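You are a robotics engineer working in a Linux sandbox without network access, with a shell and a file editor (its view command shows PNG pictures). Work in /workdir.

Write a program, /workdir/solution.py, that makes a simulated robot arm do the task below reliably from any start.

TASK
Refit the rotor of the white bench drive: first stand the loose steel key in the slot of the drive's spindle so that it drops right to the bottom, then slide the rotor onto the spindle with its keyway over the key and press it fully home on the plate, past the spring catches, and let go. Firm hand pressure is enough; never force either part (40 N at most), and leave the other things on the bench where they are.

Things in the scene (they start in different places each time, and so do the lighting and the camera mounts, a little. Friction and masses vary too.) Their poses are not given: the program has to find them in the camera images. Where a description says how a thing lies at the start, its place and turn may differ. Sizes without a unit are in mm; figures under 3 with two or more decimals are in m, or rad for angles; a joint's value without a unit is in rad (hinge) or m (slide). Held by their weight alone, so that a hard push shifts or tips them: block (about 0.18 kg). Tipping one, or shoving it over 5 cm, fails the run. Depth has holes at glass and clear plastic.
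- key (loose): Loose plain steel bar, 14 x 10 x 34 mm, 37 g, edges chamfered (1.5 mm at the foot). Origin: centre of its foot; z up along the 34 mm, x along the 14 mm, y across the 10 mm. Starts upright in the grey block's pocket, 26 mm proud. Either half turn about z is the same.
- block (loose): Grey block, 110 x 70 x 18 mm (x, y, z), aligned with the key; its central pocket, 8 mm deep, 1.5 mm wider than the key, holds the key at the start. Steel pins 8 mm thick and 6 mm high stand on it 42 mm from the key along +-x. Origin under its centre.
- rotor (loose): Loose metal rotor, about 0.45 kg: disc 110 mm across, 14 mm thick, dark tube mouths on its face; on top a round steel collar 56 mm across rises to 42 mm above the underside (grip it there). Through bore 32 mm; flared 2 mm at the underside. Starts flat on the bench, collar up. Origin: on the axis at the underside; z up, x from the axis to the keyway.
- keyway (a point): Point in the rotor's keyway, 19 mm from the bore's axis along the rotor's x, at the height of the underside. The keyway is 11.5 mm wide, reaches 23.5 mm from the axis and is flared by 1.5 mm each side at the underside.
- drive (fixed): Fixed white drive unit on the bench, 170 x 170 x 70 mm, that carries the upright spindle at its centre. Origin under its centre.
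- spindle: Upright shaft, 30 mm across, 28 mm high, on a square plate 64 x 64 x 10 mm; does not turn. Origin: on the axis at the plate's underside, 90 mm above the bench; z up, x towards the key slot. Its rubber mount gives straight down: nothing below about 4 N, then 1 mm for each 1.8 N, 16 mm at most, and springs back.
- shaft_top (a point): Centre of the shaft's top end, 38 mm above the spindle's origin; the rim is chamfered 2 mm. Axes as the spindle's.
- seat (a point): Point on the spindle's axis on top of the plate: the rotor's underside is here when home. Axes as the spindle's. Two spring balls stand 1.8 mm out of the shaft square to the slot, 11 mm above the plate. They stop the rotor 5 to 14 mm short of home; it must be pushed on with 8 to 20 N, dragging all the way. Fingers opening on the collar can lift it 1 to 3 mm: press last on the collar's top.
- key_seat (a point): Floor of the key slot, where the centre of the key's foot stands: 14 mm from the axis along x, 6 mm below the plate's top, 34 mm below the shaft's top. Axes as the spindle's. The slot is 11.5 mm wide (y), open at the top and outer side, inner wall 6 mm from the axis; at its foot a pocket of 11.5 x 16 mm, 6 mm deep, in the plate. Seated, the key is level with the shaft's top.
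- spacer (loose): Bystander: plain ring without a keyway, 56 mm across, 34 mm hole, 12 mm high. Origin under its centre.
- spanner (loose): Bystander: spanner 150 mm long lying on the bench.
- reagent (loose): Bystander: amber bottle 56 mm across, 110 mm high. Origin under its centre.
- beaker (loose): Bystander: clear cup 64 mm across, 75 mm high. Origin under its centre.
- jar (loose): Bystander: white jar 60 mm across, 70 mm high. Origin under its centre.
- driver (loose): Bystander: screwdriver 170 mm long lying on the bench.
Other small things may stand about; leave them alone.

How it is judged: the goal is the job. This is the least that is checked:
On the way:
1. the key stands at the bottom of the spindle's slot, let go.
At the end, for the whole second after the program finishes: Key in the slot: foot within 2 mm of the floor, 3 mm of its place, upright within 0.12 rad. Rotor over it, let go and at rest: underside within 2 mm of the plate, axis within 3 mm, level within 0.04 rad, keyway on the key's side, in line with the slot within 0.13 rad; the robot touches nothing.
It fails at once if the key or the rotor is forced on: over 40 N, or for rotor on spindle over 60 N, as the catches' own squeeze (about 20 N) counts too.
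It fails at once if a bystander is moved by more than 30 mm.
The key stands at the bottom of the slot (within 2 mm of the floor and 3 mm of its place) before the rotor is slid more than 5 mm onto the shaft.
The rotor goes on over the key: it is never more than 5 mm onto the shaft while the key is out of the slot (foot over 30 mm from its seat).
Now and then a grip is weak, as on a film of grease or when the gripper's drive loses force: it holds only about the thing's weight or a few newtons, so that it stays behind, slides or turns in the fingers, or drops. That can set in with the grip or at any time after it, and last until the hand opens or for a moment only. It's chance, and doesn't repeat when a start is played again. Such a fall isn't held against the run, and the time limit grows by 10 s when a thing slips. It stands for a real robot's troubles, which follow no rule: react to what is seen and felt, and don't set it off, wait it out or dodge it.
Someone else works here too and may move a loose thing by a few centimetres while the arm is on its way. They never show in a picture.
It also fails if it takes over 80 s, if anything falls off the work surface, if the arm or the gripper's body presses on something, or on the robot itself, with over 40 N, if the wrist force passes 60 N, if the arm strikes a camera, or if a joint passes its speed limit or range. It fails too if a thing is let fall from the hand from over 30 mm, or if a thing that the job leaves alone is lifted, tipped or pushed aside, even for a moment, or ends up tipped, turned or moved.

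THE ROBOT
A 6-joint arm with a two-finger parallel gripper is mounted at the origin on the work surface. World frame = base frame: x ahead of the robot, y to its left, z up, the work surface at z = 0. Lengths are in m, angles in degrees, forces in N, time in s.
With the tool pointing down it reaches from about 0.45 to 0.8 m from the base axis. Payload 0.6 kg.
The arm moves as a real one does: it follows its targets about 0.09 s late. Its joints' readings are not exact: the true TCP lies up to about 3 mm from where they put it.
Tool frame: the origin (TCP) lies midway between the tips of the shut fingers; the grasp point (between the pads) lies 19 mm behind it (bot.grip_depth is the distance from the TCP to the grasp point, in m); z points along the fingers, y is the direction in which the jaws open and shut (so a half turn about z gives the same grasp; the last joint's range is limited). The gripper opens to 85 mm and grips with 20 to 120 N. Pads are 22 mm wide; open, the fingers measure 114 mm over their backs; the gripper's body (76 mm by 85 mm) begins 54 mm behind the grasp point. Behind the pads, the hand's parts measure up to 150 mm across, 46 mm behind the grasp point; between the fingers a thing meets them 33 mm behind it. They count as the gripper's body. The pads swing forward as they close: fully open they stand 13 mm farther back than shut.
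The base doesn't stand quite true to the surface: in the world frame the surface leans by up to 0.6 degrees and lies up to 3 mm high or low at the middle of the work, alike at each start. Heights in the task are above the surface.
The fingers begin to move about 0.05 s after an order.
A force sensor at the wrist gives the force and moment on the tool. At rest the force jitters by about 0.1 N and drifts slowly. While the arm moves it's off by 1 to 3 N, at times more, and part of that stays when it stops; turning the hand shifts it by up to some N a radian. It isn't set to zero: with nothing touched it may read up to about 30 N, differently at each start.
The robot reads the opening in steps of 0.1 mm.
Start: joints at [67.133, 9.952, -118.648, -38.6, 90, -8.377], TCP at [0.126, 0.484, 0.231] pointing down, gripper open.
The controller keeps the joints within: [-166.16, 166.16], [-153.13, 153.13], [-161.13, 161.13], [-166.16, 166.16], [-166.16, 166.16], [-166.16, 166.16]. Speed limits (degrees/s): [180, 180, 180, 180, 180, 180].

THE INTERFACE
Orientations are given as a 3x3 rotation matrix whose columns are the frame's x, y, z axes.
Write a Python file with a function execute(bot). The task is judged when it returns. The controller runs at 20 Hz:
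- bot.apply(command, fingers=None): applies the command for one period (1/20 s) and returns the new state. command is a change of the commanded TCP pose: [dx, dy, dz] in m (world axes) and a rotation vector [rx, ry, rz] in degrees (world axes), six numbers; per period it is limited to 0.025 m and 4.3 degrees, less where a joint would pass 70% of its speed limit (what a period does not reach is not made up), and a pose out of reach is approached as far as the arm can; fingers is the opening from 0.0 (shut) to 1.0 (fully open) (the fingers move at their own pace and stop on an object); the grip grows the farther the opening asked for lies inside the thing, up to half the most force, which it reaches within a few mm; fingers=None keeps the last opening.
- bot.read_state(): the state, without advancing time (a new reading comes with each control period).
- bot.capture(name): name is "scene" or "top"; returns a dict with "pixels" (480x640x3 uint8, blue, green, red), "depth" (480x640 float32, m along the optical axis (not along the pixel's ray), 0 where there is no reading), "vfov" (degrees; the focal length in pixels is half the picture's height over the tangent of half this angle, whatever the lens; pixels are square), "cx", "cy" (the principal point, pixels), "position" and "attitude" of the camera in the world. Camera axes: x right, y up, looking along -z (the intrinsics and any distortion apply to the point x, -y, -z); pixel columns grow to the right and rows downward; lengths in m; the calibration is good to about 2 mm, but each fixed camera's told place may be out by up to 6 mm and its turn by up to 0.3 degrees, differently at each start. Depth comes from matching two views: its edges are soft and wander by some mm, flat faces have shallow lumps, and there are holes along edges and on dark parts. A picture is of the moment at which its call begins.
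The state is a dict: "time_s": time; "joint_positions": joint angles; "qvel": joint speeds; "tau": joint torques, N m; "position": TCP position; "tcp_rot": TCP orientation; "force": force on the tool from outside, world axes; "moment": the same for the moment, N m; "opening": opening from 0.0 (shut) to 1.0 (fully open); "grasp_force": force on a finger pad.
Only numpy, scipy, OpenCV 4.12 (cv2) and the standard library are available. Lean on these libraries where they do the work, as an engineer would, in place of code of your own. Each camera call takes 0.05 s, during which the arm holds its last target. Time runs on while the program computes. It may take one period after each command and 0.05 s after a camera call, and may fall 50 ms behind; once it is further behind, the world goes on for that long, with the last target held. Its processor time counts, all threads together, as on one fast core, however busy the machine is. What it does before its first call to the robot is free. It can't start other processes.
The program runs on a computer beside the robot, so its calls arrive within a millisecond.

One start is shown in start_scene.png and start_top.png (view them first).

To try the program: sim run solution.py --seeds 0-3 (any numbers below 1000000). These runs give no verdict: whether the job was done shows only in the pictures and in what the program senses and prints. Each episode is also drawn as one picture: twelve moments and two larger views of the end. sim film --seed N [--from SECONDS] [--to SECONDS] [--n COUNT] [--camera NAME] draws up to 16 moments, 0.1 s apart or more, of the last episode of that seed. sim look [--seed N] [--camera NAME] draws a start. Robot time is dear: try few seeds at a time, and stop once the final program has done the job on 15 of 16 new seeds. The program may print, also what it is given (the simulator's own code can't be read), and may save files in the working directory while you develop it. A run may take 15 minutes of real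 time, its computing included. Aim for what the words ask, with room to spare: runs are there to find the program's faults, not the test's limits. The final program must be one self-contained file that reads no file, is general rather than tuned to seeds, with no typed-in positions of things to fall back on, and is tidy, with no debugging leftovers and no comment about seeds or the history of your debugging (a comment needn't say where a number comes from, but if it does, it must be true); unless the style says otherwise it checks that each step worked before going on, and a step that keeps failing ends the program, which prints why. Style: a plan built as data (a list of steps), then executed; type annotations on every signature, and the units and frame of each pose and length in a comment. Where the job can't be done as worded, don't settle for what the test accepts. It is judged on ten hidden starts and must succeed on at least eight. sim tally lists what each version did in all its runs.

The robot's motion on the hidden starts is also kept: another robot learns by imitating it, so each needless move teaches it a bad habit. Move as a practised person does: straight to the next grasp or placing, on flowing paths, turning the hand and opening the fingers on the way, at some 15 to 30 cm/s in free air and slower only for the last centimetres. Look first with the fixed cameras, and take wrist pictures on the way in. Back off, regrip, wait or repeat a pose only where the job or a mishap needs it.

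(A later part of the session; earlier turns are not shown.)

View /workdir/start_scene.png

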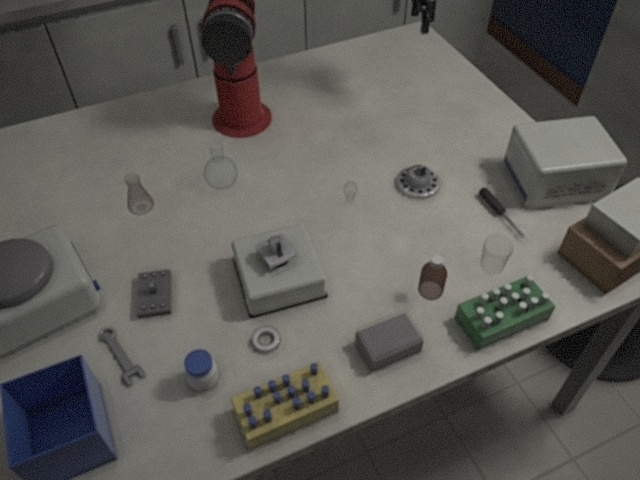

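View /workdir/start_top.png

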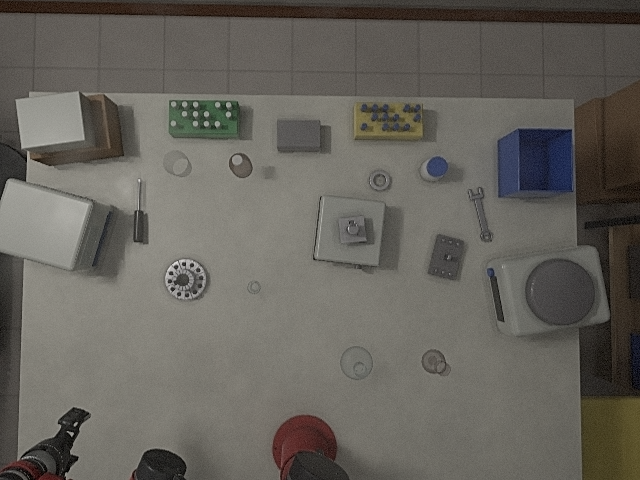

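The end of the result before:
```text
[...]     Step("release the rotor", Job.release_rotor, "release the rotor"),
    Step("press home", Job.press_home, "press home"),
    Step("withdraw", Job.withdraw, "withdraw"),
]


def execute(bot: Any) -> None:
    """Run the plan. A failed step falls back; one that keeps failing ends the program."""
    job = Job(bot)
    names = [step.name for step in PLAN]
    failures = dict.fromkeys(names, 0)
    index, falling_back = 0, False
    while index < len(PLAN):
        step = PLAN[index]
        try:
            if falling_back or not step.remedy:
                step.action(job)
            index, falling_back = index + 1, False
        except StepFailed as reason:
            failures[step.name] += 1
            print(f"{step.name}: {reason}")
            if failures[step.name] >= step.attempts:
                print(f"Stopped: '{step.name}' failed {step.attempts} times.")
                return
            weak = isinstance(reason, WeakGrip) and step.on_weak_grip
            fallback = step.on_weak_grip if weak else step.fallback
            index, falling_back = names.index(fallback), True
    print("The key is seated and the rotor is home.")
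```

View /workdir/pics/part_0_207.png

```bash
cd /workdir && python3 -c "
import cv2
im=cv2.imread('pics/film_85_207.png')
a=im[860:970,200:310];b=im[845:955,875:985]
cv2.imwrite('va.png',cv2.resize(cv2.hconcat([a,b]),None,fx=6,fy=6,interpolation=cv2.INTER_CUBIC))"; cat L.py Z.py
```

View /workdir/va.png

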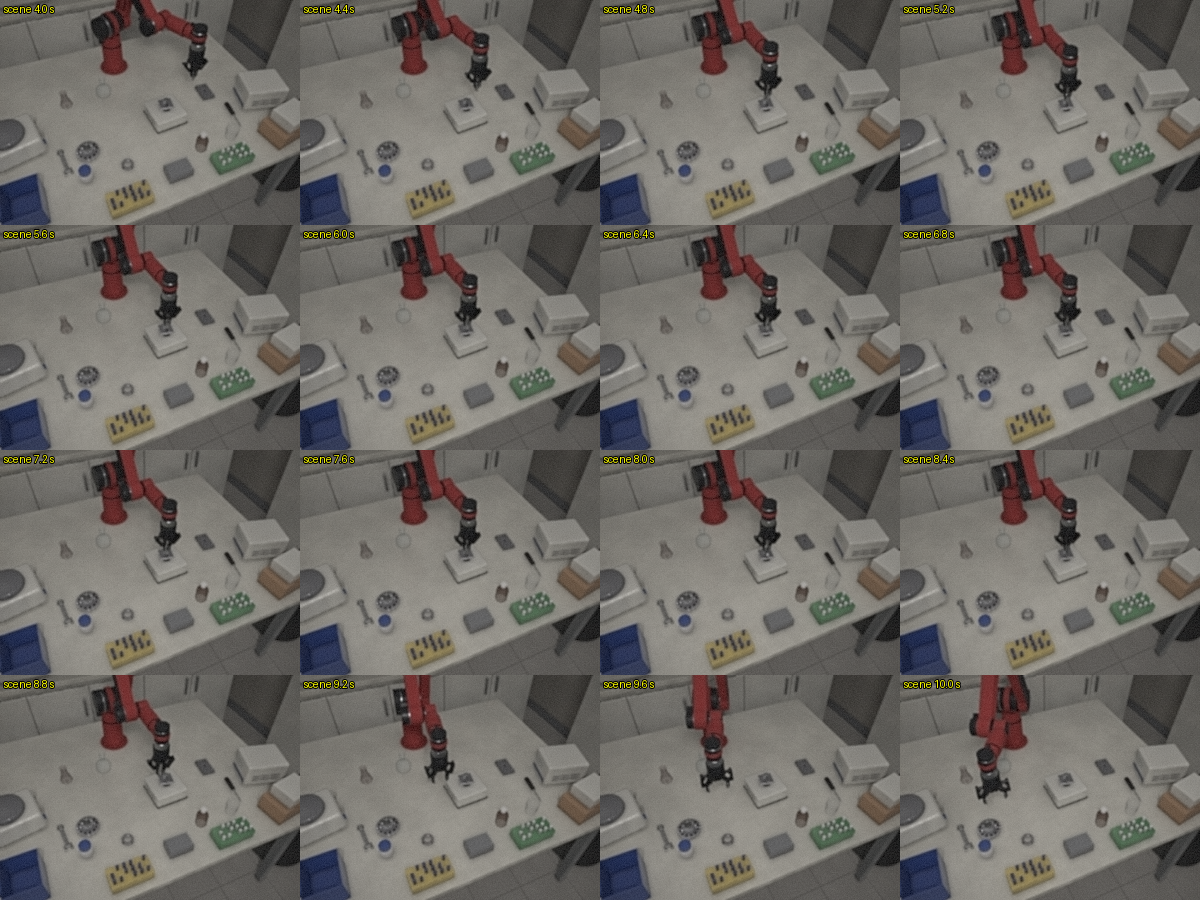

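```text
import pickle,sys,numpy as np
from scipy.spatial.transform import Rotation as Ro
np.set_printoptions(precision=1,suppress=True,linewidth=200,floatmode='fixed',sign=' ')
log,shots,sp,poses=pickle.load(open('data/r%s.pkl'%sys.argv[1],'rb'))
t0,t1=float(sys.argv[2]),float(sys.argv[3]);k=int(sys.argv[4]) if len(sys.argv)>4 else 1
c,s=np.cos(sp[2]),np.sin(sp[2]);R=np.array([[c,s,0],[-s,c,0],[0,0,1]]);o=np.r_[sp[:2],0]
for n,tg,yaw,op,st,z in [l for l in log if t0<=l[4]['time_s']<=t1][::k]:
    print('%.2f'%st['time_s'],n[:9],R@(tg-o)*1e3,R@(st['position']-o)*1e3,'F',R@(st['force']-z),'M',R@st['moment']*100,'tilt',(R@st['tcp_rot'][:,2])[:2]*573/10,'w %.1f g %.0f'%(st['opening']*85,st['grasp_force']))
import pickle,sys,numpy as np,cv2
from z2 import ortho
rows=[]
for t in sys.argv[1:]:
    log,shots,sp,poses=pickle.load(open('data/r%s.pkl'%t,'rb'));row=[]
    for sh in [x for x in shots if x[0]=='reach for the rotor'][:3]+shots[-1:]:
        c=dict(sh[2]);c['pixels']=c['pixels'].astype('f4');row.append(np.clip(ortho(c,sp,.128,.08,400)*1.4,0,255).astype('u1'))
    rows.append(np.hstack(row+[0*row[0]]*(4-len(row))))
cv2.imwrite('va.png',np.vstack(rows))
```

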